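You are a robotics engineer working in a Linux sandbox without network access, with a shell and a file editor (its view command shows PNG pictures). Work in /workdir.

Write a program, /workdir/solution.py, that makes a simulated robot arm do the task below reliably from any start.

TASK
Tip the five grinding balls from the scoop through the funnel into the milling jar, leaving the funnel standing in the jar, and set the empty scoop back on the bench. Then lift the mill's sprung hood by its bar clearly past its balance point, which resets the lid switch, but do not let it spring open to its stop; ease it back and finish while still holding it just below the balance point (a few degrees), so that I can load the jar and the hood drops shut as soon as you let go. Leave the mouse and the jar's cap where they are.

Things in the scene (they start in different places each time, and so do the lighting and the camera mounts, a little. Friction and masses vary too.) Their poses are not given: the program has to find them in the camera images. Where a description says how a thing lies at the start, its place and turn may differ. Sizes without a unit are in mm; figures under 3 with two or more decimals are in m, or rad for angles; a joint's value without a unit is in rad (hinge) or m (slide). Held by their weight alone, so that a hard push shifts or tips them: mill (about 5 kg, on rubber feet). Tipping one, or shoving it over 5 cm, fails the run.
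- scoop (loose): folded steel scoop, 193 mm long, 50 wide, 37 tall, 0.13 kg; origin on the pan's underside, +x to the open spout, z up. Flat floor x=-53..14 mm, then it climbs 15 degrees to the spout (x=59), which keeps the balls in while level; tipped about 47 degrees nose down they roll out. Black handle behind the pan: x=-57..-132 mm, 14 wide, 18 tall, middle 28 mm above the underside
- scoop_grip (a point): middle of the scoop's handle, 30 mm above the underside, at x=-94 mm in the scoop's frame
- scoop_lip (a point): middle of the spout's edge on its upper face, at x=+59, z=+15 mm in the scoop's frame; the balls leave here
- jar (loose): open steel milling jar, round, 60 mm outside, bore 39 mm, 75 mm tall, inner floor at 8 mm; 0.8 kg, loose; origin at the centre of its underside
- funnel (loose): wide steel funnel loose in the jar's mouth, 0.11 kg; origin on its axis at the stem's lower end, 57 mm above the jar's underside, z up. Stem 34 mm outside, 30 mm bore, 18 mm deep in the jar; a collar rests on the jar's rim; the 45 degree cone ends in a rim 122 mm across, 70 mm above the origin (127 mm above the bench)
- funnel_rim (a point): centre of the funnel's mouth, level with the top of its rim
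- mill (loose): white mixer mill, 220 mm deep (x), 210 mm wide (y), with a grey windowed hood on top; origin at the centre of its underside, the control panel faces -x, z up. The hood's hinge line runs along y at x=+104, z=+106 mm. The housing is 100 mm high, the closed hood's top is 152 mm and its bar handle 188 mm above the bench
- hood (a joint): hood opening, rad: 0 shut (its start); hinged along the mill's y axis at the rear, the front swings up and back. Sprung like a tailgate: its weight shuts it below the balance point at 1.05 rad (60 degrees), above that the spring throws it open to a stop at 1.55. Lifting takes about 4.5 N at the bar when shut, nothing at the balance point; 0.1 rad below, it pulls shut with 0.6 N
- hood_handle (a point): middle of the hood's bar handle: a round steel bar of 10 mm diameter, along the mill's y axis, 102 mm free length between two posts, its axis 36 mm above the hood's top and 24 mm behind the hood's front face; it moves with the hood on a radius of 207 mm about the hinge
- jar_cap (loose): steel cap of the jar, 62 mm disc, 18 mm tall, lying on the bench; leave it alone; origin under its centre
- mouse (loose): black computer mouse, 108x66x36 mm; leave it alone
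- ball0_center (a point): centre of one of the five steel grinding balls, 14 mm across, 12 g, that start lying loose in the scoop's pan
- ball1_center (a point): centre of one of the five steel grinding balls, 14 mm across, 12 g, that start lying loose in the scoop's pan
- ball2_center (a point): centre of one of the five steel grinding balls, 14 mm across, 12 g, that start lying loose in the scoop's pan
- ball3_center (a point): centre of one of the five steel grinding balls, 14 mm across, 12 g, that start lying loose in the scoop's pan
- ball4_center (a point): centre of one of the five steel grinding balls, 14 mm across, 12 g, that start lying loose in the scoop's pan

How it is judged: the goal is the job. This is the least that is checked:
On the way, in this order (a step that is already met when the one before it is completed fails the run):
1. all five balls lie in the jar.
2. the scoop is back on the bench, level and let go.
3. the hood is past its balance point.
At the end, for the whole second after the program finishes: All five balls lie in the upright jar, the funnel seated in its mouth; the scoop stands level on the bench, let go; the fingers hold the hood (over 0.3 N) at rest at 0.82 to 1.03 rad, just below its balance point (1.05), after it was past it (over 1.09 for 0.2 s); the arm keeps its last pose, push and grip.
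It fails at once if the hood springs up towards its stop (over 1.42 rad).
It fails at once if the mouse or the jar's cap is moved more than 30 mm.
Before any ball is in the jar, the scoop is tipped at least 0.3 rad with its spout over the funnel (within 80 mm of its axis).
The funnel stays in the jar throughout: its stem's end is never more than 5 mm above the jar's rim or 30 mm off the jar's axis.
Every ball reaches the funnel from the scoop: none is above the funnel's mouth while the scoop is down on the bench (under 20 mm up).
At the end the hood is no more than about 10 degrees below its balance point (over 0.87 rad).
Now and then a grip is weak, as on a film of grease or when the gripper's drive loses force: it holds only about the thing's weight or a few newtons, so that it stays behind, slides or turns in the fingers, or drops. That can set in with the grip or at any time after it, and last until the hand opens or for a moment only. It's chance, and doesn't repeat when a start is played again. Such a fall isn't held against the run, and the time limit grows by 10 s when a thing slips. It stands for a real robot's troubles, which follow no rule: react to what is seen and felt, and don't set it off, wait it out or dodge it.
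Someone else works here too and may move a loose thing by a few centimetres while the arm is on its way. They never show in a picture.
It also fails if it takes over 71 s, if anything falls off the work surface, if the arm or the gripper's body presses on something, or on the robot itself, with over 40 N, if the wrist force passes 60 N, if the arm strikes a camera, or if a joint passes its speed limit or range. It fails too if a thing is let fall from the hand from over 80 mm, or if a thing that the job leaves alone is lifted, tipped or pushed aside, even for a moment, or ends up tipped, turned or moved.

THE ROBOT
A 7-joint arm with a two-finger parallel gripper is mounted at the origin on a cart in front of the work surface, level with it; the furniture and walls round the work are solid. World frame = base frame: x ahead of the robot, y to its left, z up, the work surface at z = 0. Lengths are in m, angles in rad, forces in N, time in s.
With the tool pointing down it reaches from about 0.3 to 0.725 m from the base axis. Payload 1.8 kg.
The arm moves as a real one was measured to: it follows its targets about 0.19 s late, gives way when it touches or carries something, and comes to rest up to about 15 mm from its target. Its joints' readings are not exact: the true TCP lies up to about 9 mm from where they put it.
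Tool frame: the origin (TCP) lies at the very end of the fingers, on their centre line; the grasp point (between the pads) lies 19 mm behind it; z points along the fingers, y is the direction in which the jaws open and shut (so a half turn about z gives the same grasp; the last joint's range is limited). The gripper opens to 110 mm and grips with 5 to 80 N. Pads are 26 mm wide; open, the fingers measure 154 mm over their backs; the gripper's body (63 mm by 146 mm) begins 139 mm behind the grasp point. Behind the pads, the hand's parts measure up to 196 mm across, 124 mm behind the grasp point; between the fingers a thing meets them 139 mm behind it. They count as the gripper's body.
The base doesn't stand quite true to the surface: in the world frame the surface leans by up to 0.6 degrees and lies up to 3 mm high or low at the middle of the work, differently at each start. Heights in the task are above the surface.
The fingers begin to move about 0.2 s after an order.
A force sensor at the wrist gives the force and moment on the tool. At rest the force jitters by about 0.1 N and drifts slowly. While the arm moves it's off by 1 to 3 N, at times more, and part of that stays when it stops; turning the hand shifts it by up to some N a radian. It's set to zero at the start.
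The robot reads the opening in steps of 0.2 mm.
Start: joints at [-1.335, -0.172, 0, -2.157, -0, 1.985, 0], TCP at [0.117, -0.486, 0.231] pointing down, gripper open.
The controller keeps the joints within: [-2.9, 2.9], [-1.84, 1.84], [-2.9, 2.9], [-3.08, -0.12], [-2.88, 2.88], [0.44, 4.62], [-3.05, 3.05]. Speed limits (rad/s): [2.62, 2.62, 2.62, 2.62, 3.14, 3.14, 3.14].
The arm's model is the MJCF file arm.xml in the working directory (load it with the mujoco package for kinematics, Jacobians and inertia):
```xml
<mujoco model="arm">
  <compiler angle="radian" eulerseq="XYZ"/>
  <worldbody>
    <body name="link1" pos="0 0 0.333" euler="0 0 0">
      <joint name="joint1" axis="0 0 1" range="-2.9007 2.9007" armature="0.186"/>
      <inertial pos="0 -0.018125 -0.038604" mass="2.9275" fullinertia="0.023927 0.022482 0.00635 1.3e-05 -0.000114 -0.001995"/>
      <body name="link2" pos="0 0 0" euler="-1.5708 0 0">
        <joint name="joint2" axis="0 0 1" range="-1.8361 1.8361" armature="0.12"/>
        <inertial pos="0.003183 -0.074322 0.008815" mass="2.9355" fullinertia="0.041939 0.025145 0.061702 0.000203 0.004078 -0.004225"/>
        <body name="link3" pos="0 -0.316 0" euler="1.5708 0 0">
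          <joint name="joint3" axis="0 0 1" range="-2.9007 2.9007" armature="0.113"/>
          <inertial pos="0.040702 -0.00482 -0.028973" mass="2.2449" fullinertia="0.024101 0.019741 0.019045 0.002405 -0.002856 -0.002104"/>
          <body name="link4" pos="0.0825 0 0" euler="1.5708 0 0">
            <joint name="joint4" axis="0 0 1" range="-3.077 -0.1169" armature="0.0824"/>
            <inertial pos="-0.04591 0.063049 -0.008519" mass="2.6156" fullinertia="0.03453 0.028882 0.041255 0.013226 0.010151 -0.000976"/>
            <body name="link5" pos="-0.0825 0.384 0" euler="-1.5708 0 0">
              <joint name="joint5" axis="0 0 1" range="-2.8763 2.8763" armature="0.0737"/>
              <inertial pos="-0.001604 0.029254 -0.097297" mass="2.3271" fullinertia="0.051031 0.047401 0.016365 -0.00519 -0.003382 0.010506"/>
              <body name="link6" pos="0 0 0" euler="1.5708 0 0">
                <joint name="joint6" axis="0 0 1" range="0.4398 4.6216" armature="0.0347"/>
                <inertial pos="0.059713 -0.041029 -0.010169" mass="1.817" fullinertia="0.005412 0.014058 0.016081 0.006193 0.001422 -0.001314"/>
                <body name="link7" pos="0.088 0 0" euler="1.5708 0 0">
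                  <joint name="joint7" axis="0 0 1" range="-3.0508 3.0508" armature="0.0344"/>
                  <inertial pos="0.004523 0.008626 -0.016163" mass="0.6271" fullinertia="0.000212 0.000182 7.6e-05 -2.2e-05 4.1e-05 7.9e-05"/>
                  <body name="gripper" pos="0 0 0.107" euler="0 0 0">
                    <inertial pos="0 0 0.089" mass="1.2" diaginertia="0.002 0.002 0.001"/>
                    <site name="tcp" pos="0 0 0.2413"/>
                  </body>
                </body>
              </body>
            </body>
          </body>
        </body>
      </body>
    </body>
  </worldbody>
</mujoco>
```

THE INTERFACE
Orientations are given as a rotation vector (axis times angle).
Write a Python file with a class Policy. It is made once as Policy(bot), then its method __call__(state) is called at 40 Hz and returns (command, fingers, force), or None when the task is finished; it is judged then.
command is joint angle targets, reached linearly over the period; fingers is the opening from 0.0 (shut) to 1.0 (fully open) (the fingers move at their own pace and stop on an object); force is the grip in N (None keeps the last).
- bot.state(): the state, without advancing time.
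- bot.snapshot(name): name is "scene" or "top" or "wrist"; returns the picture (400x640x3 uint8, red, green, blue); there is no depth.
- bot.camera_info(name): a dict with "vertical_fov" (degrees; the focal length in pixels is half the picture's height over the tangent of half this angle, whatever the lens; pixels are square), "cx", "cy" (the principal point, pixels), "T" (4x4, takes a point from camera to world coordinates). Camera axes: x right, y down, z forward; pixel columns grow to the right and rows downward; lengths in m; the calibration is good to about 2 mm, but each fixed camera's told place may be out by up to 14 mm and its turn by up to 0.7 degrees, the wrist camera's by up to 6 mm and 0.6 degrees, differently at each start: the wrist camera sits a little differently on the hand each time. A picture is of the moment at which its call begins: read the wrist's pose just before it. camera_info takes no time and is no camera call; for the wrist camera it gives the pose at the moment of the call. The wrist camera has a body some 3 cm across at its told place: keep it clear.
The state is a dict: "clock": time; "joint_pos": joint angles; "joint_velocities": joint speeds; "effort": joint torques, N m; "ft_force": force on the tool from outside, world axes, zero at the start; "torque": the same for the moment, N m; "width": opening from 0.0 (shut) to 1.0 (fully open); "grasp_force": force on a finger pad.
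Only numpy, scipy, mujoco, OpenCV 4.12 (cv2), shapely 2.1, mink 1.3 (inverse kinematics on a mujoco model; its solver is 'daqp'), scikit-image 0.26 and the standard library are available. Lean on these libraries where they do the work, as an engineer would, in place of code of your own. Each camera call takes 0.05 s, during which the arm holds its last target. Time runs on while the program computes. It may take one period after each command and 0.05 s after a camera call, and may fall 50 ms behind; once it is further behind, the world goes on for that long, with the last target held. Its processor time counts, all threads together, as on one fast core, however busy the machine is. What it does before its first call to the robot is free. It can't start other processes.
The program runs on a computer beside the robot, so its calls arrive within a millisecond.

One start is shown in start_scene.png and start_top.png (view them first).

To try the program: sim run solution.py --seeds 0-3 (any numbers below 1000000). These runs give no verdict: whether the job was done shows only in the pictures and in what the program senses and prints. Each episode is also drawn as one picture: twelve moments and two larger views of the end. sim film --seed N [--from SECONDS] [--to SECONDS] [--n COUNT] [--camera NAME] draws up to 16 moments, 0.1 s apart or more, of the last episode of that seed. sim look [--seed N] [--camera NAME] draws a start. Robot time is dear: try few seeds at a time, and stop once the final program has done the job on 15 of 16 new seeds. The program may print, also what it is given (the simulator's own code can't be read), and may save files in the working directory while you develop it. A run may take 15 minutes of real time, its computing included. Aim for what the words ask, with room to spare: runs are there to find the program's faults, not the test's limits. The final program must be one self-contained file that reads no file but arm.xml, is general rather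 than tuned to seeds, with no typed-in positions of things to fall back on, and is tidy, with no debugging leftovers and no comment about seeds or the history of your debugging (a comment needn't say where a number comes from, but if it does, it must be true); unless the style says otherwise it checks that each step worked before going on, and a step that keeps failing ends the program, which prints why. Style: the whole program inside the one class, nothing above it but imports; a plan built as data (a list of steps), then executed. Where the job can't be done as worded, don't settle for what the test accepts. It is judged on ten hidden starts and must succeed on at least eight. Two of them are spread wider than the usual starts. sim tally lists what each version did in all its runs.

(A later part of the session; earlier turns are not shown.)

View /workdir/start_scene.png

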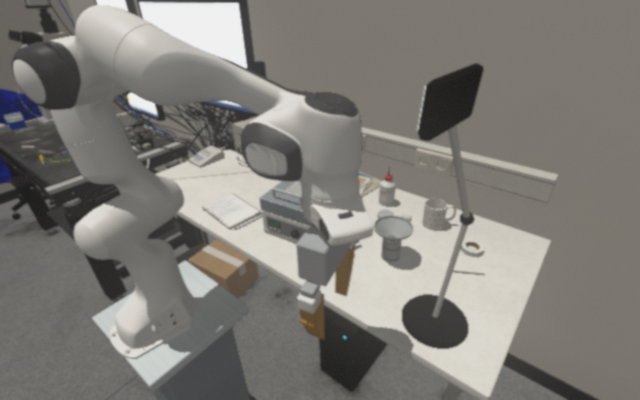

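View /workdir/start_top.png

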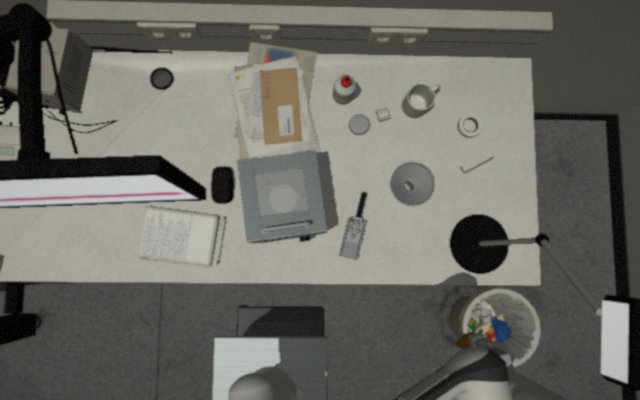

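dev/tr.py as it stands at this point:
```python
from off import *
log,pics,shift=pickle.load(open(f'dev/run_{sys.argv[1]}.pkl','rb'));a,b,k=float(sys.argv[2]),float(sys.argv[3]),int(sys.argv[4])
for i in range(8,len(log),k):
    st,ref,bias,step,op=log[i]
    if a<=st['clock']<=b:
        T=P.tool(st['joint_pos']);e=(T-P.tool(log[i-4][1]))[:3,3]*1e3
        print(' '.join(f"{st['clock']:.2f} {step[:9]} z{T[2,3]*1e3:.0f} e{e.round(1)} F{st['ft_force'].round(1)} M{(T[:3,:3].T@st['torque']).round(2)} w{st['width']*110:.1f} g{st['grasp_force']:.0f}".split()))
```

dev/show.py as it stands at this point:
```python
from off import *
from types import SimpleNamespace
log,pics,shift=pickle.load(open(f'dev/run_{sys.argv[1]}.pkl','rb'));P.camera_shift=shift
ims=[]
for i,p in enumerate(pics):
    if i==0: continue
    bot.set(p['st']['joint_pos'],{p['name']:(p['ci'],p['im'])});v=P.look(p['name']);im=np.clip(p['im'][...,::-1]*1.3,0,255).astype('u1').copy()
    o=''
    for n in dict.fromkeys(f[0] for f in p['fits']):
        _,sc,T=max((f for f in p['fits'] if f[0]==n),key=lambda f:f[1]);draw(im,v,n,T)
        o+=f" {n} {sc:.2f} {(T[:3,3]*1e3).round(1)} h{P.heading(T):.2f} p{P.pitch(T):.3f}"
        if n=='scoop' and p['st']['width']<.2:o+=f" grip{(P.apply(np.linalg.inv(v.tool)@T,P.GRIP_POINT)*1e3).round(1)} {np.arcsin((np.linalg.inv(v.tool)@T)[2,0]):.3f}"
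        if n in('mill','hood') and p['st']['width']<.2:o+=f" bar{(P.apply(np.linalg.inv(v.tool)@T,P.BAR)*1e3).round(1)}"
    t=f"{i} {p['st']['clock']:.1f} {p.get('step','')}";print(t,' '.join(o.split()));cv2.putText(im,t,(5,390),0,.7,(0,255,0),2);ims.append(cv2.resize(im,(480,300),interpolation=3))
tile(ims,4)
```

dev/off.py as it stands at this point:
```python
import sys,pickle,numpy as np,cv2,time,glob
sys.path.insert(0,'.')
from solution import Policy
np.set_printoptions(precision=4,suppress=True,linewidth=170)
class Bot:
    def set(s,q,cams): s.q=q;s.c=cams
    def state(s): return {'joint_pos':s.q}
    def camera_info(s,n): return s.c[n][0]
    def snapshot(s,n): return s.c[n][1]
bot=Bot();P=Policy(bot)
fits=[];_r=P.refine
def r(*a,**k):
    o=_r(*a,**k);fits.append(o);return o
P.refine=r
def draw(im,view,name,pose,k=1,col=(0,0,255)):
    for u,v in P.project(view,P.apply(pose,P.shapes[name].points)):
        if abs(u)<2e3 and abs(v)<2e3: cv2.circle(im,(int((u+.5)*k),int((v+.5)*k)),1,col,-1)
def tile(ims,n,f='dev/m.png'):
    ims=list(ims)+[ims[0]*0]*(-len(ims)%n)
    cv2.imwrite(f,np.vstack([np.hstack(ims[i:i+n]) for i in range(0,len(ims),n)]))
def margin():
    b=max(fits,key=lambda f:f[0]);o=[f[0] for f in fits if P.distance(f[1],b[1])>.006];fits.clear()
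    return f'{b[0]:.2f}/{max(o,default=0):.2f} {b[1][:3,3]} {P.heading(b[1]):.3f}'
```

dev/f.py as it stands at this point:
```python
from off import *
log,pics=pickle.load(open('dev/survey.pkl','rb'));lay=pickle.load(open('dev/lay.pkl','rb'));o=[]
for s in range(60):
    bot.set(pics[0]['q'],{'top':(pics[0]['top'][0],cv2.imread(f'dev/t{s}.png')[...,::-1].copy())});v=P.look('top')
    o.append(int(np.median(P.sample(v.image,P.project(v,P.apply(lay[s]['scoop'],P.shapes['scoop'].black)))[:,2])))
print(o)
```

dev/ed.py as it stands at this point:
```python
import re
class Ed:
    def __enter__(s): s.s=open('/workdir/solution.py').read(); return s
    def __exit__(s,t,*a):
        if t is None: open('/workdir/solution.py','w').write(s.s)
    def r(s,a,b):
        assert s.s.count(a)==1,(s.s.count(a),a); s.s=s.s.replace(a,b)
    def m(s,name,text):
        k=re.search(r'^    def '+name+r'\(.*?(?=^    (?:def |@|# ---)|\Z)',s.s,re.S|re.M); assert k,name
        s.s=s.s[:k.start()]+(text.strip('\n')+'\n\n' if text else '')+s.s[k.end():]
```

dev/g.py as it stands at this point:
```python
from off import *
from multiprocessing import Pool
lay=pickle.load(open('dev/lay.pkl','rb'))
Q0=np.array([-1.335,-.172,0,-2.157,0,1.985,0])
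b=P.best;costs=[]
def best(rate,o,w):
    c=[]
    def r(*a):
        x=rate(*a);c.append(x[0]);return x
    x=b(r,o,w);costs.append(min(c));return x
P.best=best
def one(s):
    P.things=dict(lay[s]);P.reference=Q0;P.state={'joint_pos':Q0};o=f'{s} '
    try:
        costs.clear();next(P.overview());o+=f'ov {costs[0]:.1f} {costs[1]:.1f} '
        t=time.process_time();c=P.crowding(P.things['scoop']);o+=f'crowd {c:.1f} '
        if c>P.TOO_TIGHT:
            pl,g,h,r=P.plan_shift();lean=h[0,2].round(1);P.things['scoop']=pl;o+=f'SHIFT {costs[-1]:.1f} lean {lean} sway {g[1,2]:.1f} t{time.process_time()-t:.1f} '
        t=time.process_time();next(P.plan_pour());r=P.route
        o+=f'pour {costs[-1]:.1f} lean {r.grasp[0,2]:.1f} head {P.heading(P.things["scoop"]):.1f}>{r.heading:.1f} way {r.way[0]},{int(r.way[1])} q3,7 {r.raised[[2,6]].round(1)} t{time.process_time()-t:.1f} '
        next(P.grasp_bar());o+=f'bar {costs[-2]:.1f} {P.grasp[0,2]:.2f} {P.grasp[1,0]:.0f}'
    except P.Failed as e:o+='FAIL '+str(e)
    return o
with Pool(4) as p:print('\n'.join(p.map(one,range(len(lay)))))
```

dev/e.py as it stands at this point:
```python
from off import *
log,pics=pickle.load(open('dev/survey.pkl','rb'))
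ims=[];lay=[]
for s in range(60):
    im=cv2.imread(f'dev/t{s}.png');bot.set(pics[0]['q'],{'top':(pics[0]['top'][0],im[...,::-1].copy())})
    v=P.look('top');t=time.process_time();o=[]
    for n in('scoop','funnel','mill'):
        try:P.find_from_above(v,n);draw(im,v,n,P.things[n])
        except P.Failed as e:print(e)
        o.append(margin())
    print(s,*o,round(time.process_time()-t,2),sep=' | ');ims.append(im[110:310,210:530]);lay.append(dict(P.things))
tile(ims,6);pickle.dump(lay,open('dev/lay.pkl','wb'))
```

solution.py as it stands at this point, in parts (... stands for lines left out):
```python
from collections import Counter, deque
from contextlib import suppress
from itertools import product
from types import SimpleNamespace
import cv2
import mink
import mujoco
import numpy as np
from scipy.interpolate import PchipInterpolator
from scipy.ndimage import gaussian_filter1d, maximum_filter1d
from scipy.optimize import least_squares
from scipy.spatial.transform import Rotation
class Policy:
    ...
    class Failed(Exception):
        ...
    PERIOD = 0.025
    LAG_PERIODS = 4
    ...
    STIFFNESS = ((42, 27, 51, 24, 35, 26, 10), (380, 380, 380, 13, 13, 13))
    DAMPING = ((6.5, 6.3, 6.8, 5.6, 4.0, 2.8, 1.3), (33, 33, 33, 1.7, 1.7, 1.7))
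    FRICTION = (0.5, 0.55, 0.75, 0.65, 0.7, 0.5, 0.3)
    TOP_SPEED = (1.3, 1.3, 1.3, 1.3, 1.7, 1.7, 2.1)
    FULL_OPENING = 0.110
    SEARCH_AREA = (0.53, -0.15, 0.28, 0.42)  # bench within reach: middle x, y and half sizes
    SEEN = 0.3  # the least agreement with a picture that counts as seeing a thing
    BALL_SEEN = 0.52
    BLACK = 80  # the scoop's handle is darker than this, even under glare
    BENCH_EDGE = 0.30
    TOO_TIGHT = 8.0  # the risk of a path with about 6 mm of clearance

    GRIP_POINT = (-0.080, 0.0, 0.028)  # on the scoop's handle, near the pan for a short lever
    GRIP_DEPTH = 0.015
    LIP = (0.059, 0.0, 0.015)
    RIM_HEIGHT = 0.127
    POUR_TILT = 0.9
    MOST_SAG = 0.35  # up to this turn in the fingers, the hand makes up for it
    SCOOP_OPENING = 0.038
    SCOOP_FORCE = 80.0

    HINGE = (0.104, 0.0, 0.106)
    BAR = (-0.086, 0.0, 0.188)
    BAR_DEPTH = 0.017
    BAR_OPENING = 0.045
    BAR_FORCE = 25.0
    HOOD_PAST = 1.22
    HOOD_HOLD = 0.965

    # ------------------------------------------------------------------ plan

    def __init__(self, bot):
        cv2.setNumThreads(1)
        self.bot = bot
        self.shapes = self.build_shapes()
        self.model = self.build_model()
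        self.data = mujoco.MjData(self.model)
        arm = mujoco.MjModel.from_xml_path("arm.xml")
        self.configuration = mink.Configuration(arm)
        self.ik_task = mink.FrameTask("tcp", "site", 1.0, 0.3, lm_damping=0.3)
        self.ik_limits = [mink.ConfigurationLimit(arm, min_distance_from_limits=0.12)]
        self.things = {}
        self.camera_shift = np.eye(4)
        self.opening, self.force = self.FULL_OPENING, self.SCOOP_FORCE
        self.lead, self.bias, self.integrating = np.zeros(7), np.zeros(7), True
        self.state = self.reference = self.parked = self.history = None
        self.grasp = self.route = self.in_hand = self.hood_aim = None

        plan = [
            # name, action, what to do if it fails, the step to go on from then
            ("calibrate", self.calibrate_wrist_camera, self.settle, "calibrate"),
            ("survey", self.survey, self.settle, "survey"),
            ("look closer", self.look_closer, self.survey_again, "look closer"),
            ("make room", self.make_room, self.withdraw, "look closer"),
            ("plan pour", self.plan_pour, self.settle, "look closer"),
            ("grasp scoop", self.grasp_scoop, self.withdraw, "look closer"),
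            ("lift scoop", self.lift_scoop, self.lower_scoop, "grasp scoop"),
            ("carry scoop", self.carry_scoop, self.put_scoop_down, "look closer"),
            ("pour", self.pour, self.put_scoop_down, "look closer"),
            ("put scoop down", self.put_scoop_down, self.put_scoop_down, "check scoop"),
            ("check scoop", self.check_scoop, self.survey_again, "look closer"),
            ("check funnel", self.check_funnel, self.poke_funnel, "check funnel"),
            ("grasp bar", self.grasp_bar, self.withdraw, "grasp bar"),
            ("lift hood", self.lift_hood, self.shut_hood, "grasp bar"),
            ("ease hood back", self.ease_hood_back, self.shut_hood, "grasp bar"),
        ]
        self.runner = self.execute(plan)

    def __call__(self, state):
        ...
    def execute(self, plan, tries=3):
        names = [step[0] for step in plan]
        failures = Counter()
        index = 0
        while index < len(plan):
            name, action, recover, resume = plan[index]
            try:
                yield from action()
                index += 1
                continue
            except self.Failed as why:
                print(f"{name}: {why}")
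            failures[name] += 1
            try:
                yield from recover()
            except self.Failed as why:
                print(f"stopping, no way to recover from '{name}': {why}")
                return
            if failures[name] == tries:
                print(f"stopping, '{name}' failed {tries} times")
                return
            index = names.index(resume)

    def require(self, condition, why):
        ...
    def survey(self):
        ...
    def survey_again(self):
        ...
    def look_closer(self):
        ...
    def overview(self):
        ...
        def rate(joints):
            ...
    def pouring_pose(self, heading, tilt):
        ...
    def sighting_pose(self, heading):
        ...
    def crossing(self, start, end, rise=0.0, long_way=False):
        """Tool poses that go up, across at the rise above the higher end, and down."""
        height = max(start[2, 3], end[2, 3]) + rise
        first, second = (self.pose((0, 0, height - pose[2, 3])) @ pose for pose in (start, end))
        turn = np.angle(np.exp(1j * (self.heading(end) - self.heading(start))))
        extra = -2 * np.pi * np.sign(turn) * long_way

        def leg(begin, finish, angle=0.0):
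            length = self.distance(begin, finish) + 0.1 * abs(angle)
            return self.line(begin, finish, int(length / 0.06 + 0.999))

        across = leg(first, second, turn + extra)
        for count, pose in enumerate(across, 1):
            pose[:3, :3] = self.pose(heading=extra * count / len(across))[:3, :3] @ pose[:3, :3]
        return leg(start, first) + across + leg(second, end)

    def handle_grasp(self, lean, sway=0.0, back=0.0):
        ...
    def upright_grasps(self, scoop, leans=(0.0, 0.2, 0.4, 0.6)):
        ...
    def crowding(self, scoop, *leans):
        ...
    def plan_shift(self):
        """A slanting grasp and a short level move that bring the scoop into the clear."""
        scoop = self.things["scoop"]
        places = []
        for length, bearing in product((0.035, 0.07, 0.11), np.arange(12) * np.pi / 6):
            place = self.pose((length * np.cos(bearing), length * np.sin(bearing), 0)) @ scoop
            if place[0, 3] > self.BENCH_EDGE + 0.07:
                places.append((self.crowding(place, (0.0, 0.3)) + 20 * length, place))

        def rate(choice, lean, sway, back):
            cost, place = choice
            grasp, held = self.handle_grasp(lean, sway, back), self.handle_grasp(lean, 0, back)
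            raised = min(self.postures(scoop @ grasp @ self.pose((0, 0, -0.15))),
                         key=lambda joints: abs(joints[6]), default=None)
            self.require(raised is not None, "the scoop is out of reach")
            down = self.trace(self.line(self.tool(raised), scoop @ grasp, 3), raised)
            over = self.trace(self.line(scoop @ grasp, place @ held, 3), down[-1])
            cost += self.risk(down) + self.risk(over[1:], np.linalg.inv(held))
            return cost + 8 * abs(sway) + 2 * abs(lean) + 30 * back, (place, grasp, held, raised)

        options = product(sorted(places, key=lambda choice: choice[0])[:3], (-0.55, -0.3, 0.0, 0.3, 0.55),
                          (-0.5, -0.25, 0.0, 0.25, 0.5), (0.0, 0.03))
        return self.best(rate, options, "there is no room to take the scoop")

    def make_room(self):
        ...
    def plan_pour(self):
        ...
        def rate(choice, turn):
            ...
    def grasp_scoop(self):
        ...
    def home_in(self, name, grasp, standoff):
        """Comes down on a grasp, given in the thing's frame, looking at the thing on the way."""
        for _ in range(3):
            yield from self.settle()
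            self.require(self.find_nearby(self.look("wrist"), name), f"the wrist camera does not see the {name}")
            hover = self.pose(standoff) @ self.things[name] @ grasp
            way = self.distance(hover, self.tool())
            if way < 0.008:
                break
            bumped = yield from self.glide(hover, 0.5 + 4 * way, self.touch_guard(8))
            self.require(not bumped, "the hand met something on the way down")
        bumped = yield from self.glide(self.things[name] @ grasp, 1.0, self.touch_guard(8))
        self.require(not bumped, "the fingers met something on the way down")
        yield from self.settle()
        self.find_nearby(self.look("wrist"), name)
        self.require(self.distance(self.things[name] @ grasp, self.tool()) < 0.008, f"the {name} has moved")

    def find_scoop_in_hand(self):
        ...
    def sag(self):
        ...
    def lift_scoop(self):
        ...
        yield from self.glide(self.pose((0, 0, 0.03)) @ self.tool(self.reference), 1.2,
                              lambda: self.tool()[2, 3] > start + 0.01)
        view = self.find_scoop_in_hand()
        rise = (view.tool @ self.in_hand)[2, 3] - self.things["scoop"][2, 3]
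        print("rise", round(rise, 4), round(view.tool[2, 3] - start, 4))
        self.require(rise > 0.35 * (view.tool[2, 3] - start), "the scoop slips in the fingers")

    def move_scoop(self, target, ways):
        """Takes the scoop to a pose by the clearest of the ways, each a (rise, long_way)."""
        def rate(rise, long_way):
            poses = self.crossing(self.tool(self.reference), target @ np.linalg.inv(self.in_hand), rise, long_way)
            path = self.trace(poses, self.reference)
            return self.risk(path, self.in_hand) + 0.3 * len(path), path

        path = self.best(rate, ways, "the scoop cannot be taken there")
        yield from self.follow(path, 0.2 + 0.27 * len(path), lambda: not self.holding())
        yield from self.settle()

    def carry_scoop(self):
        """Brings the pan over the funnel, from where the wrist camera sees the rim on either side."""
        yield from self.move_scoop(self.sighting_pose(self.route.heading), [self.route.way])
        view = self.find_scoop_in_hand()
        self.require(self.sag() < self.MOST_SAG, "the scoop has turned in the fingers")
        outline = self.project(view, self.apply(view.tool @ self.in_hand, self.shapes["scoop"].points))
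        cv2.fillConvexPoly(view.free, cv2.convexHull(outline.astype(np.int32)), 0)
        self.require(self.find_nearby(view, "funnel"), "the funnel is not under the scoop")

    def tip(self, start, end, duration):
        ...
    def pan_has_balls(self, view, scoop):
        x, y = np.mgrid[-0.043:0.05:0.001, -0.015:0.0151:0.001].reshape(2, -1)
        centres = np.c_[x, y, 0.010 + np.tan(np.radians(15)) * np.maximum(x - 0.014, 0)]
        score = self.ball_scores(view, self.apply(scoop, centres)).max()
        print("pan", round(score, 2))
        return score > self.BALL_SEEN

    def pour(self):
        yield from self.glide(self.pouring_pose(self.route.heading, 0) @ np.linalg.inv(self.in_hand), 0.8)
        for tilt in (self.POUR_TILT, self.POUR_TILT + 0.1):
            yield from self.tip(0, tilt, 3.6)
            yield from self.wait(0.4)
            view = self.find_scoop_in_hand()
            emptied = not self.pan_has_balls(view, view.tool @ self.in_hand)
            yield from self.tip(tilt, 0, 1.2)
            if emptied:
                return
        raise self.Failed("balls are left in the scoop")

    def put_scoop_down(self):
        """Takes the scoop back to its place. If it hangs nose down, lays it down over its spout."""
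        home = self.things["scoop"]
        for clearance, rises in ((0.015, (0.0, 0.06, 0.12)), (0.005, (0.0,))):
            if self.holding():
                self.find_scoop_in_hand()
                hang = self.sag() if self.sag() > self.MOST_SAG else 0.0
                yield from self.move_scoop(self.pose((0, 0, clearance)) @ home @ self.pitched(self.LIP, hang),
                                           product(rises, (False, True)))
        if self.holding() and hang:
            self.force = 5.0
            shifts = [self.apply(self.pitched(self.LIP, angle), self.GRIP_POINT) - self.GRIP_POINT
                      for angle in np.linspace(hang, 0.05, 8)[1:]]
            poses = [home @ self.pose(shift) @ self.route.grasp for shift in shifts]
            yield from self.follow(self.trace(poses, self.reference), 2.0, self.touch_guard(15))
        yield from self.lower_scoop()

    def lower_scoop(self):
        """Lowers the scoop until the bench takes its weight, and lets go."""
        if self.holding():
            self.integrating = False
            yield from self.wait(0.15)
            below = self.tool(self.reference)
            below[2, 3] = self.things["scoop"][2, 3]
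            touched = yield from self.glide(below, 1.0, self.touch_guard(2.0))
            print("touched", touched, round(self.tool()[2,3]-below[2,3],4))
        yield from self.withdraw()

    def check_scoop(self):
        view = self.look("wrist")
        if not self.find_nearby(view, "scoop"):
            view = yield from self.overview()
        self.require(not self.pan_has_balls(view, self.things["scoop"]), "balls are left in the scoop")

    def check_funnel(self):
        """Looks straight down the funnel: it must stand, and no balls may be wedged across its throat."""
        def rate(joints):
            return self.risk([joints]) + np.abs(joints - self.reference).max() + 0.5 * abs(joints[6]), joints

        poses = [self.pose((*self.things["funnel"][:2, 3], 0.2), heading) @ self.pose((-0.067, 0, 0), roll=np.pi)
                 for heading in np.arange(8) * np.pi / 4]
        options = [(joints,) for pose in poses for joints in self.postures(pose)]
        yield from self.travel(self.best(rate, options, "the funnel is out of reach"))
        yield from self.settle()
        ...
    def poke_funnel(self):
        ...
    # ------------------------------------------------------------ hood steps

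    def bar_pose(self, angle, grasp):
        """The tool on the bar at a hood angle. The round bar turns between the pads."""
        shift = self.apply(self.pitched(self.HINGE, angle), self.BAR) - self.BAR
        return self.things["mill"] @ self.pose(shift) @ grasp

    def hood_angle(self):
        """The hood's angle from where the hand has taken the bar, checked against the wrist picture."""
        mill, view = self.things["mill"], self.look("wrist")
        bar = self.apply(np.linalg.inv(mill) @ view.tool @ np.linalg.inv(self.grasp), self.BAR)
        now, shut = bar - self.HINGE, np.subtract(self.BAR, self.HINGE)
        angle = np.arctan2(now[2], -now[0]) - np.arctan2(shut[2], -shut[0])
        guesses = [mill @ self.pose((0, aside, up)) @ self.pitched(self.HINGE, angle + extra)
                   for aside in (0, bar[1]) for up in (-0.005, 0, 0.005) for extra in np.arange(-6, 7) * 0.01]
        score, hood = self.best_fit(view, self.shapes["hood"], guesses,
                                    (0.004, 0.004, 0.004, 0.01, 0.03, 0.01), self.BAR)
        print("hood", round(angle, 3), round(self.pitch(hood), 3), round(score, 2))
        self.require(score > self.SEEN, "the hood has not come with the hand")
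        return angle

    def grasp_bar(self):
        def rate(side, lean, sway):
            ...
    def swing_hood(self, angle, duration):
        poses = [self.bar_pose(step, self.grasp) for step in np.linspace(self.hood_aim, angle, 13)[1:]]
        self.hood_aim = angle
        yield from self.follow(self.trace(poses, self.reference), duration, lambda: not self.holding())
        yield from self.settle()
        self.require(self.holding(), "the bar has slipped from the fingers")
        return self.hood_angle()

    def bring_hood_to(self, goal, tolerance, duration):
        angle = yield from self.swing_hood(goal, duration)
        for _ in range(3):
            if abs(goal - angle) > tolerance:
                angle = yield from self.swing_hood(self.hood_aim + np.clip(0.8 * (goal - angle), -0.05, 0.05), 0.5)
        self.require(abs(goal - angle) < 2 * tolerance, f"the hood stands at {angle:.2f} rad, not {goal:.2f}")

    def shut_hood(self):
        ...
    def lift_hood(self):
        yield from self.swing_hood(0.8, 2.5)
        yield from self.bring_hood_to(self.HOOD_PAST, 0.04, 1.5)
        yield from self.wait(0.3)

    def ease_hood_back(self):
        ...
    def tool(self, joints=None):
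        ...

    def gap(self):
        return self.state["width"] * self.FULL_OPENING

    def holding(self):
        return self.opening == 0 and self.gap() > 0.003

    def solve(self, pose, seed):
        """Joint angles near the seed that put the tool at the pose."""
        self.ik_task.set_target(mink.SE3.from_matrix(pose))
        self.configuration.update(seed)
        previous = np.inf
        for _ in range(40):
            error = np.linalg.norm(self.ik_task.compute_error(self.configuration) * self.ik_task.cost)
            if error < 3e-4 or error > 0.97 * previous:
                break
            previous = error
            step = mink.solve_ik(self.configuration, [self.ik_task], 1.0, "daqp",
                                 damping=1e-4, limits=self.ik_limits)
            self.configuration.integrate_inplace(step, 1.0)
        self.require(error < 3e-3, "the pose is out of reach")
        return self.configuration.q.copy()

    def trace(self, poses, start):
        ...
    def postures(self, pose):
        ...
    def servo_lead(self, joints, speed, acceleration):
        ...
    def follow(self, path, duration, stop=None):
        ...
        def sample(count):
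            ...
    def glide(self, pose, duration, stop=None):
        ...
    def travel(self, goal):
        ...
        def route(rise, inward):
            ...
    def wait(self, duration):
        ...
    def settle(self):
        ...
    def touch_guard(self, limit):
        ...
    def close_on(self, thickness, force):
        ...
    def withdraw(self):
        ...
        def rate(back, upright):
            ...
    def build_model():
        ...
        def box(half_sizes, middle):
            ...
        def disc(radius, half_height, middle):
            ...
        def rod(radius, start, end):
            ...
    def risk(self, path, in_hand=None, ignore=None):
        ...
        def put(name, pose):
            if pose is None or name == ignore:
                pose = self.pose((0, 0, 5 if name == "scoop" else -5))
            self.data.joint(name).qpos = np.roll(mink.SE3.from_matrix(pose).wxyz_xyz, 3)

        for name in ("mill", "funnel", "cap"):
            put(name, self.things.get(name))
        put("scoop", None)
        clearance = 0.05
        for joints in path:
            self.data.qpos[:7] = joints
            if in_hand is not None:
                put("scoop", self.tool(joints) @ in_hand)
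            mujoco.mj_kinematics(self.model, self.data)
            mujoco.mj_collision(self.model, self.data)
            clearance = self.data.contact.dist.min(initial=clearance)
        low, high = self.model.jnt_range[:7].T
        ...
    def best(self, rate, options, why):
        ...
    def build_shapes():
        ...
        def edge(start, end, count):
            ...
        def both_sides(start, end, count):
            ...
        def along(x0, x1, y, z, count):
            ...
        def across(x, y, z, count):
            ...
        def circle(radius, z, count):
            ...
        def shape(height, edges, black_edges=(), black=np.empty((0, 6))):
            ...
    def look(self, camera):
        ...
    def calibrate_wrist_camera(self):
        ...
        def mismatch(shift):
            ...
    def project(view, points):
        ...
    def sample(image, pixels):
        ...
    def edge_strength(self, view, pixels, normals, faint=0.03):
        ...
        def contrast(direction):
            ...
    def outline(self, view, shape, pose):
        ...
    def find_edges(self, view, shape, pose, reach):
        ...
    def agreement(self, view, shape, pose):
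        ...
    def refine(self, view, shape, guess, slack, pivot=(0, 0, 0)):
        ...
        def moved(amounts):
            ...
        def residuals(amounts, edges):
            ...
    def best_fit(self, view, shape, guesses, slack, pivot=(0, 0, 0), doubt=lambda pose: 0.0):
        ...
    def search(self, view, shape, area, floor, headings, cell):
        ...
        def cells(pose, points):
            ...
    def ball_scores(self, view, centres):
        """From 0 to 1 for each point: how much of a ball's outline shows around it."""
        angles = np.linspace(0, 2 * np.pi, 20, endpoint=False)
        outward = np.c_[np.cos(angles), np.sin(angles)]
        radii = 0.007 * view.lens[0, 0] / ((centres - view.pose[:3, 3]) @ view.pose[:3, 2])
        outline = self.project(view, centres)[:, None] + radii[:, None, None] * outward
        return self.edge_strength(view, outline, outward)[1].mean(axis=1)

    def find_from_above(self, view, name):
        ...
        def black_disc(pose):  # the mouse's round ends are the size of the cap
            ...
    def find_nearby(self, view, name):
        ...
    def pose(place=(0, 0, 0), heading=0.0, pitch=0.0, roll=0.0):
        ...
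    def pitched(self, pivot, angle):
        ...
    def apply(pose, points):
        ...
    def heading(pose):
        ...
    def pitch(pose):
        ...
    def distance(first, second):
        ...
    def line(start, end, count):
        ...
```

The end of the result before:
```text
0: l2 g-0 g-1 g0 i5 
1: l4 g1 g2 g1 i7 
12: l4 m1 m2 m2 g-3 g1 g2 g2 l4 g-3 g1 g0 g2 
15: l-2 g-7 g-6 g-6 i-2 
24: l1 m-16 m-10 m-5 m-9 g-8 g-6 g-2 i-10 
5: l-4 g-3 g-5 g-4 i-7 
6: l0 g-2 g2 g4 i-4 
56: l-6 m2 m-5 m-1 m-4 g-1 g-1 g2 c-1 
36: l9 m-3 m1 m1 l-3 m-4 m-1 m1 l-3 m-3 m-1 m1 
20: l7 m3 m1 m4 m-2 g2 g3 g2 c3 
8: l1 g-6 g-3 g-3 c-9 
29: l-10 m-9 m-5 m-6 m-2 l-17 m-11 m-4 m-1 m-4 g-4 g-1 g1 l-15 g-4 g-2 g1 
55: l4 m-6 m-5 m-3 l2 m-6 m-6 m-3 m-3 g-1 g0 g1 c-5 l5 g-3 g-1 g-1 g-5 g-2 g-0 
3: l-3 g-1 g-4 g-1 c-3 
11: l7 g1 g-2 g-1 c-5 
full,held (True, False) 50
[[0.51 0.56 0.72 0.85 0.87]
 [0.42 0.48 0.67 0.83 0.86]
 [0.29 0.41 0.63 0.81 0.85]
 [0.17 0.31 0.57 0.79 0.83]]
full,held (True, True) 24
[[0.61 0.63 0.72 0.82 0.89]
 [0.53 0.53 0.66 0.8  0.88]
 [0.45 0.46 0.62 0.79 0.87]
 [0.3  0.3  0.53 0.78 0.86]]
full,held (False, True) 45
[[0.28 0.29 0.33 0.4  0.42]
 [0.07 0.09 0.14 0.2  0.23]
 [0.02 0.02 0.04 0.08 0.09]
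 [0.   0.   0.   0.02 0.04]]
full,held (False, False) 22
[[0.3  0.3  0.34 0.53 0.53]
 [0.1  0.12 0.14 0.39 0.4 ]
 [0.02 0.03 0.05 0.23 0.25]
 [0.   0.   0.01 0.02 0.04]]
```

```bash
cd /workdir; export OMP_NUM_THREADS=1; python dev/tr.py 55 59 64 5; for s in 15 5 6 20 8 3 11; do python dev/show.py $s | grep -o 'bar\[.*' | tr '\n' ' '; echo; done
cat > dev/f.py <<'E'
from off import *
import mujoco
for s in('36','56','29'):
    log,pics,shift=pickle.load(open(f'dev/run_{s}.pkl','rb'))
    for p in pics[1:3]:
        for n,sc,T in sorted(p['fits'],key=lambda f:f[1]):P.things[n]=T;T[2,3]=0
    print(s,P.crowding(P.things['scoop']));pl,g,h,r=P.plan_shift();print((pl-P.things['scoop'])[:3,3],P.crowding(pl),P.crowding(pl,(0,.3)),r)
    d=P.trace(P.line(P.tool(r),P.things['scoop']@g,3),r);print(P.risk(d),[(c.geom1,c.geom2,round(c.dist,3)) for c in P.data.contact if c.dist<.01])
E
python dev/f.py
```

```text
59.06 grasp sco z14 e[-0.5 0.2 1. ] F[-0.6 -0.1 0. ] M[ 0.09 -0.96 0.04] w38.1 g0
59.18 grasp sco z14 e[-0.6 0.3 0.8] F[0. 0.3 0.3] M[ 0.14 -0.93 0.09] w12.8 g12
59.31 grasp sco z14 e[-0.5 0.3 0.8] F[-0.3 -0.3 2.1] M[ 0.12 -0.71 0.07] w11.3 g80
59.43 grasp sco z14 e[-0.5 0.3 0.8] F[-0.5 0. 0.9] M[ 0.07 -0.83 0.07] w11.8 g23
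59.56 grasp sco z14 e[-0.5 0.3 0.8] F[-0.4 -0.1 0.8] M[ 0.07 -0.88 0.06] w12.0 g22
59.68 lift scoo z14 e[-0.5 0.4 0.8] F[-0.5 -0.1 0.8] M[ 0.1 -0.89 0.06] w12.0 g22
59.81 lift scoo z14 e[-0.5 0.4 0.4] F[-0.6 -0.4 0.7] M[ 0.18 -0.91 0.06] w12.0 g22
59.93 lift scoo z14 e[-0.4 0.5 -1.3] F[-0.8 -0.5 0.3] M[ 0.22 -0.95 0.05] w12.0 g22
60.06 lift scoo z14 e[ 0.1 0.6 -4.1] F[-1.1 -0.3 -0.6] M[ 0.17 -1.01 0.04] w12.0 g22
60.18 lift scoo z16 e[ 1.5 0.4 -6.5] F[-0.9 -0.2 -0.9] M[ 0.14 -1.04 0.05] w12.0 g22
60.31 lift scoo z20 e[ 2.5 0.1 -7.3] F[-0.4 -0. -0.9] M[ 0.12 -1.03 0.05] w12.0 g22
60.48 lift scoo z28 e[ 3.2 -0.9 -4.1] F[-0.3 -0.6 -1.5] M[ 0.1 -1.24 0.04] w9.6 g80
60.61 lift scoo z32 e[ 3.6 -1.9 0.7] F[-0.2 -0. -0.6] M[ 0.1 -1.21 0.03] w9.3 g80
60.73 lift scoo z32 e[ 3.4 -1.9 0.6] F[-0.4 -0.1 -1.5] M[ 0.12 -1.21 0.04] w9.3 g80
60.86 lift scoo z31 e[ 3. -1.5 0.9] F[-0.4 0.1 -1.1] M[ 0.11 -1.19 0.05] w9.3 g80
60.98 lift scoo z28 e[ 2.5 -1. 1.2] F[-0.4 0.2 -1. ] M[ 0.1 -1.21 0.04] w9.3 g80
61.11 lift scoo z23 e[ 2.2 -0.9 1. ] F[-0.6 -0.3 -0.4] M[ 0.12 -1.09 0.05] w9.3 g80
61.23 lift scoo z20 e[ 1.7 -0.5 3. ] F[ 0.1 -0.6 2.5] M[ 0.11 -0.61 0.07] w9.3 g80
61.36 lift scoo z19 e[ 1.6 -0.4 1.1] F[-1. 0.4 3. ] M[ 0.1 -0.13 0.07] w9.3 g80
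61.48 lift scoo z19 e[ 1.6 -0.4 1.2] F[-0.5 -0.3 0. ] M[ 0.11 -0.91 0.05] w26.1 g0
61.61 lift scoo z19 e[ 1.5 -0.4 1.2] F[-0.5 -0.3 0.3] M[ 0.1 -0.94 0.04] w37.1 g0
61.73 lift scoo z19 e[ 1.5 -0.4 1.2] F[-0.7 -0.2 0.2] M[ 0.09 -0.95 0.04] w37.9 g0
61.86 lift scoo z19 e[ 1.5 -0.4 1.2] F[-1. 0. -0.2] M[ 0.11 -0.91 0.05] w38.1 g0
61.98 lift scoo z21 e[ 1.1 -0.5 1.5] F[-0.9 0.2 0. ] M[ 0.08 -0.94 0.05] w38.1 g0
62.11 lift scoo z26 e[-0.1 -1. 2.4] F[-0.6 0.1 -0.1] M[ 0.09 -0.95 0.04] w38.1 g0
62.23 lift scoo z33 e[-1.2 -1.4 2.7] F[-1. -0.3 0.1] M[ 0.09 -0.95 0.05] w38.1 g0
62.36 lift scoo z41 e[-1.8 -1.4 2.2] F[-0.9 -0.4 -0.1] M[ 0.1 -0.96 0.05] w38.1 g0
62.48 lift scoo z48 e[-1.9 -1. 1.1] F[-0.7 -0.4 0.2] M[ 0.11 -0.96 0.04] w38.1 g0
62.61 lift scoo z53 e[-1.5 -0.2 -0.1] F[-0.5 -0.5 0.5] M[ 0.1 -0.97 0.04] w38.1 g0
62.73 lift scoo z55 e[-0.9 0.4 -0.7] F[-0.7 -0.9 -1. ] M[ 0.1 -0.97 0.06] w38.1 g0
62.86 lift scoo z62 e[ 1.6 -0.4 -1.5] F[-0.4 -0.5 -1.8] M[ 0.11 -0.8 0.04] w38.1 g0
62.98 lift scoo z81 e[11.9 -8. 4.2] F[ 0.6 -0.4 0.2] M[ 0.06 -0.87 0.04] w38.1 g0
63.11 lift scoo z99 e[12. -9.3 9. ] F[-0.6 0.2 1.6] M[ 0.12 -0.55 0.03] w38.1 g0
63.23 lift scoo z105 e[ 6.3 -5.4 3.9] F[-1. 0.1 -0.3] M[ 0.11 -0.49 0.03] w38.1 g0
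63.36 lift scoo z111 e[ 3.8 -3.8 -0.7] F[-0.5 0.3 -0.3] M[ 0.1 -0.46 0.02] w38.1 g0
63.48 lift scoo z120 e[ 2.9 -3.6 -1.2] F[-0.1 -0.3 0.3] M[ 0.1 -0.39 0.02] w38.1 g0
63.61 lift scoo z132 e[ 2.3 -3.4 0.8] F[-0.1 0.2 -0.7] M[ 0.1 -0.29 0.01] w38.1 g0
63.73 lift scoo z142 e[ 1.4 -2.6 2.8] F[-0. 0.3 0.1] M[ 0.1 -0.22 0.01] w38.1 g0
63.86 lift scoo z150 e[ 0.2 -1.1 3.3] F[-0.3 0.4 0.7] M[ 0.09 -0.14 0.01] w38.1 g0
63.98 lift scoo z154 e[-0.9 0.3 2.2] F[-0.2 0.2 0.8] M[ 0.08 -0.1 0.01] w38.1 g0
bar[ 1.9 0.1 -12.3] bar[ 2.7 -0.9 -13.8] bar[ 2.5 -1.5 -13.2] 
bar[ -1.4 -1.8 -15.7] bar[ -0.7 -0.5 -16.6] bar[ -0.7 -1.5 -17.3] 
bar[ 1.2 -0.6 -11.5] bar[ 2.3 -0.9 -12.5] bar[ 2.2 -0.7 -12.7] 
bar[ 0.9 -3.3 -17.6] bar[ 1.1 0.7 -14.7] bar[ 0.8 -2.3 -18.1] 
bar[ 2.3 -1. -13.2] bar[ 3.6 -1.8 -12.8] bar[ 3.6 -1.8 -13.2] 
bar[ 0.8 0.8 -13.2] bar[ -0.1 1.2 -14.6] bar[ 0.2 1.3 -14.2] 
bar[ 2.2 0.1 -10.6] bar[ 2.3 -1.3 -10.2] bar[ 2.1 1.1 -13.2] 
36 97.52439597933707
[0.11 0.   0.  ] 2.258335238294651 2.258335238294651 [-0.1741  0.2451 -0.1165 -2.0166 -0.74    2.3473 -2.5206]
8.609482085761801 [(19, 13, 0.005), (19, 13, 0.005)]
56 67.2489265588355
[-0.0606 -0.035   0.    ] 0.08105675351207282 0.1596020817745767 [-0.6804  0.8342 -0.0045 -0.9438 -0.0278  1.229  -0.0585]
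10.089274854657674 [(15, 16, 0.003), (15, 16, 0.003), (15, 16, 0.009)]
29 0.10529423469464053
[0.035 0.    0.   ] 0.13543475558563972 0.13543475558563972 [-0.5461  0.1492 -0.     -1.9489 -0.      2.0981  0.2517]
0.10528034152911064 []
```

```bash
cd /workdir; cat > dev/x.py <<'E'
from ed import Ed
with Ed() as e:
    e.r('''            clearance = self.data.contact.dist.min(initial=clearance)
''','''            for pair in set(map(tuple, self.data.contact.geom)):
                clearance = min(clearance, mujoco.mj_geomDistance(self.model, self.data, *pair, 0.05, None))
''')
    e.r('how much of a ball\'s outline shows around it.','how clear the faintest third of a ball\'s outline round it is.')
    e.r("return self.edge_strength(view, outline, outward)[1].mean(axis=1)","return np.sort(self.edge_strength(view, outline, outward)[1])[:, :7].mean(axis=1)")
    e.r("BALL_SEEN = 0.52","BALL_SEEN = 0.2")
    e.r('''self.put_scoop_down, "look closer"),
            ("pour", self.pour, self.put_scoop_down, "look closer"),''','''self.put_scoop_down, "check scoop"),
            ("pour", self.pour, self.put_scoop_down, "check scoop"),''')
    e.r('self.check_scoop, self.survey_again, "look closer")','self.check_scoop, self.settle, "make room")')
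    e.r("if place[0, 3] > self.BENCH_EDGE + 0.07:","if self.FREE_STRIP[0] < place[0, 3] < self.FREE_STRIP[1]:")
    e.r("BENCH_EDGE = 0.30","FREE_STRIP = (0.37, 0.64)  # x of the bench between its front edge and the clutter at the back")
    e.r('< 0.008, f"the {name} has moved"','< 0.011, f"the {name} has moved"')
    e.r('''    def solve(self''','''    def grip_failing(self):
        return not self.holding() or self.state["grasp_force"] < 0.6 * self.force

    def solve(self''')
    e.m('move_scoop','''
    def scoop_path(self, target, ways):
        """The joint path to a scoop pose by the clearest of the ways, each a (rise, long_way)."""
        def rate(rise, long_way):
            poses = self.crossing(self.tool(self.reference), target @ np.linalg.inv(self.in_hand), rise, long_way)
            path = self.trace(poses, self.reference)
            return self.risk(path[1:], self.in_hand) + 0.3 * len(path), path

        return self.best(rate, ways, "the scoop cannot be taken there")
''')
    e.r("int(length / 0.06 + 0.999))","int(length / 0.06 + 0.999))")
    e.r("across = leg(first, second, turn + extra)","across = leg(first, second, turn + extra) or [second]")
    e.r('''        yield from self.move_scoop(self.sighting_pose(self.route.heading), [self.route.way])
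''','''        path = self.scoop_path(self.sighting_pose(self.route.heading), [self.route.way])

        def progress():
            return np.linalg.norm(path - self.reference, axis=1).argmin()

        def turn_back():
            return self.grip_failing() and progress() < 0.6 * len(path)

        if (yield from self.follow(path, 0.2 + 0.27 * len(path), turn_back)):
            way_back = np.vstack([self.reference, path[max(progress() - 1, 0)::-1]])
            if self.holding():
                yield from self.follow(way_back, 0.2 * len(way_back), self.touch_guard(10))
            yield from self.lower_scoop()
            raise self.Failed("the grip gave way")
        yield from self.settle()
''')
    e.m('tip','')
    e.m('pour','''
    def pour(self):
        """Tips the scoop about its lip, looks that the pan is empty, and tips it back."""
        poses = [self.pouring_pose(self.route.heading, tilt) @ np.linalg.inv(self.in_hand)
                 for tilt in np.linspace(0, self.POUR_TILT, 9)]
        yield from self.glide(poses[0], 0.8)
        path = self.trace(poses[1:], self.reference)
        self.tipped = True
        yield from self.follow(path, 3.6, lambda: not self.holding())
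        yield from self.wait(0.3)
        view = self.find_scoop_in_hand()
        balls_left = self.pan_has_balls(view, view.tool @ self.in_hand)
        if self.sag() < self.MOST_SAG:
            level = round(max(self.sag(), 0) / self.POUR_TILT * (len(path) - 1))
            yield from self.follow(path[level:][::-1], 1.2)
        self.require(not balls_left, "balls are left in the scoop")
''')
    e.r("        self.things = {}\n","        self.things = {}\n        self.tipped = False\n")
    e.m('put_scoop_down','''
    def put_scoop_down(self):
        """Takes the scoop back to its place. If it hangs nose down, lays it down over its spout."""
        home, hang = self.things["scoop"], 0.0

        def rate(angle, height, rises):
            target = self.pose((0, 0, height)) @ home @ self.pitched(self.LIP, angle)
            return abs(angle), (angle, self.scoop_path(target, product(rises, (False, True))))

        for height, rises in ((0.03, (0.0, 0.06, 0.12)), (0.008, (0.0,))):
            if self.holding():
                self.find_scoop_in_hand()
                angles = [self.sag()] + [0.0] * (self.sag() < self.MOST_SAG)
                hang, path = self.best(rate, product(angles, [height], [rises]), "the scoop's place is out of reach")
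                yield from self.follow(path, 0.25 * len(path), self.touch_guard(10))
                yield from self.wait(0.1)
        if self.holding() and hang > self.MOST_SAG:
            self.force = 5.0
            shifts = [self.apply(self.pitched(self.LIP, angle), self.GRIP_POINT) - self.GRIP_POINT
                      for angle in np.linspace(hang, 0.05, 8)[1:]]
            poses = [home @ self.pose(shift) @ self.route.grasp for shift in shifts]
            yield from self.follow(self.trace(poses, self.reference), 2.0, self.touch_guard(15))
        yield from self.lower_scoop()
''')
    e.r("[0.0] * (self.sag() < self.MOST_SAG)","([0.0] if self.sag() < self.MOST_SAG else [])")
    e.m('check_scoop','''
    def check_scoop(self):
        """The scoop must stand on the bench, emptied over the funnel."""
        view = self.look("wrist")
        if not self.find_nearby(view, "scoop"):
            yield from self.survey_again()
            view = yield from self.overview()
        self.require(not self.pan_has_balls(view, self.things["scoop"]), "balls are left in the scoop")
        if not self.tipped:
            raise self.Hopeless("the balls were spilt on the way to the funnel")
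''')
    e.r('''    PERIOD =''','''    class Hopeless(Exception):
        """Trying again cannot get the job done."""

    PERIOD =''')
    e.r('''                continue
            except self.Failed as why:''','''                continue
            except self.Hopeless as why:
                print(f"stopping: {why}")
                return
            except self.Failed as why:''')
    e.m('hood_angle','''
    def measure_hood(self):
        """The hood's angle, averaged from the hand's place and the wrist picture, and the bar's depth in the grip."""
        mill, view = self.things["mill"], self.look("wrist")
        bar = self.apply(np.linalg.inv(mill) @ view.tool @ np.linalg.inv(self.bar_grasp), self.BAR)
        now, shut = bar - self.HINGE, np.subtract(self.BAR, self.HINGE)
        angle = np.arctan2(now[2], -now[0]) - np.arctan2(shut[2], -shut[0])
        guesses = [mill @ self.pose((0, aside, up)) @ self.pitched(self.HINGE, angle + extra)
                   for aside in (0, bar[1]) for up in (-0.005, 0, 0.005) for extra in np.arange(-8, 5) * 0.01]
        score, hood = self.best_fit(view, self.shapes["hood"], guesses,
                                    (0.004, 0.004, 0.004, 0.01, 0.03, 0.01), self.BAR)
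        print("hood", round(angle, 3), round(self.pitch(hood), 3), round(score, 2))
        self.require(score > self.SEEN, "the hood has not come with the hand")
        return (angle + self.pitch(hood)) / 2, -self.apply(np.linalg.inv(view.tool) @ hood, self.BAR)[2]
''')
    e.r("return self.hood_angle()","return self.measure_hood()")
    import re
    e.s=re.sub(r'self\.grasp\b','self.bar_grasp',e.s)
    e.s=e.s.replace("angle = yield from self.swing_hood","angle, _ = yield from self.swing_hood")
    e.r('''        yield from self.swing_hood(0.8, 2.5)
''','''        """Goes past the balance point only once the grip has proved sound below it."""
        _, depth = yield from self.swing_hood(0.8, 2.5)
        self.require(depth > 0.006, "the bar has slid to the fingertips")
''')
    e.r("BAR_DEPTH = 0.017","BAR_DEPTH = 0.018")
    e.r("HOOD_HOLD = 0.965","HOOD_HOLD = 0.97")
E
python dev/x.py; export OMP_NUM_THREADS=1; sed -i 's/P.find_from_above(v,n);/P.find_from_above(v,n);/; s/(.scoop.,.funnel.,.mill.):/("scoop","funnel","mill","cap"):/' dev/e.py; python dev/e.py | awk -F'|' '{print $1,substr($2,1,10),substr($5,1,27)}' | paste - - - ;  python dev/g.py | cut -d' ' -f1,5- | grep -E 'SHIFT|FAIL|pour [0-9]{2}'
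```

```text
0   0.60/0.33  0.76/0.64 [ 0.7183 -0.2244	1   0.61/0.56  0.76/0.60 [ 0.7489 -0.1541	2   0.60/0.37  0.73/0.63 [ 0.7504 -0.2218
3   0.69/0.37  0.79/0.60 [ 0.7301 -0.1879	4   0.63/0.39  0.73/0.65 [ 0.7323 -0.1777	5   0.61/0.37  0.74/0.63 [ 0.7574 -0.1968
6   0.56/0.24  0.67/0.59 [ 0.7629 -0.2113	7   0.66/0.41  0.78/0.67 [ 0.7356 -0.226 	8   0.57/0.25  0.67/0.62 [ 0.7809 -0.2077
9   0.64/0.39  0.72/0.67 [ 0.749  -0.1878	10   0.59/0.39  0.81/0.60 [ 0.7329 -0.2136	11   0.57/0.37  0.63/0.52 [0.5553 0.115  0
12   0.60/0.38  0.69/0.59 [ 0.711 -0.172  	13   0.58/0.25  0.62/0.57 [ 0.8133 -0.2347	14   0.60/0.43  0.78/0.61 [ 0.7301 -0.2193
15   0.58/0.22  0.63/0.57 [ 0.7594 -0.2256	16   0.60/0.36  0.72/0.53 [ 0.7561 -0.1763	17   0.60/0.42  0.71/0.70 [ 0.7936 -0.2053
18   0.60/0.37  0.80/0.72 [ 0.7338 -0.2327	19   0.64/0.42  0.69/0.60 [ 0.6648 -0.3023	20   0.59/0.31  0.57/0.51 [ 0.7948 -0.1874
21   0.56/0.49  0.78/0.56 [ 0.7006 -0.2562	22   0.53/0.26  0.67/0.64 [ 0.7323 -0.2262	23   0.49/0.44  0.68/0.61 [ 0.7602 -0.1855
24   0.47/0.29  0.65/0.62 [ 0.7613 -0.2581	25   0.51/0.40  0.58/0.56 [ 0.757  -0.1594	26   0.54/0.28  0.79/0.62 [ 0.7692 -0.1842
27   0.61/0.41  0.75/0.56 [ 0.7146 -0.1879	28   0.60/0.54  0.71/0.63 [ 0.7688 -0.1453	29   0.60/0.40  0.75/0.61 [ 0.7237 -0.1774
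30   0.51/0.43  0.55/0.54 [ 0.7218 -0.2342	31   0.59/0.41  0.72/0.69 [ 0.7603 -0.1516	32   0.62/0.39  0.71/0.68 [ 0.7538 -0.1747
33   0.53/0.41  0.69/0.65 [ 0.7386 -0.2243	34   0.57/0.22  0.66/0.64 [ 0.7502 -0.1935	35   0.63/0.24  0.79/0.59 [ 0.7571 -0.1676
36   0.62/0.23  0.72/0.57 [ 0.727  -0.2054	37   0.59/0.35  0.79/0.61 [ 0.758  -0.2024	38   0.60/0.39  0.76/0.62 [ 0.7261 -0.2081
39   0.61/0.37  0.70/0.58 [ 0.7838 -0.2048	40   0.61/0.35  0.77/0.46 [ 0.7095 -0.2825	41   0.63/0.37  0.63/0.61 [ 0.7125 -0.1919
42   0.60/0.22  0.73/0.67 [ 0.7174 -0.2073	43   0.62/0.43  0.79/0.63 [ 0.7723 -0.1756	44   0.50/0.50  0.63/0.57 [ 0.7922 -0.229 
45   0.56/0.36  0.69/0.61 [ 0.5916 -0.147 	46   0.60/0.41  0.72/0.60 [ 0.7437 -0.2544	47   0.58/0.41  0.68/0.65 [ 0.7441 -0.2472
48   0.58/0.50  0.62/0.56 [ 0.7713 -0.5459	49   0.53/0.39  0.73/0.58 [ 0.7337 -0.24  	50   0.60/0.23  0.73/0.61 [ 0.722  -0.2361
51   0.59/0.31  0.76/0.64 [ 0.7427 -0.2226	52   0.50/0.35  0.56/0.56 [ 0.7529 -0.1703	53   0.62/0.41  0.72/0.65 [ 0.7371 -0.1956
54   0.59/0.19  0.73/0.58 [ 0.7623 -0.2015	55   0.64/0.40  0.74/0.62 [ 0.772  -0.1765	56   0.57/0.34  0.65/0.64 [ 0.7722 -0.2033
57   0.60/0.41  0.79/0.65 [ 0.7273 -0.2434	58   0.55/0.49  0.72/0.58 [ 0.7504 -0.2317	59   0.59/0.35  0.77/0.62 [ 0.7376 -0.151 
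multiprocessing.pool.RemoteTraceback: 
"""
Traceback (most recent call last):
  File "/workdir/dev/g.py", line 21, in one
    next(P.grasp_bar());o+=f'bar {costs[-2]:.1f} {P.grasp[0,2]:.2f} {P.grasp[1,0]:.0f}'
                                                  ^^^^^^^
AttributeError: 'Policy' object has no attribute 'grasp'
"""

The above exception was the direct cause of the following exception:

Traceback (most recent call last):
  File "/workdir/dev/g.py", line 24, in <module>
    with Pool(4) as p:print('\n'.join(p.map(one,range(len(lay)))))
                                      ~~~~~^^^^^^^^^^^^^^^^^^^^^
AttributeError: 'Policy' object has no attribute 'grasp'
```

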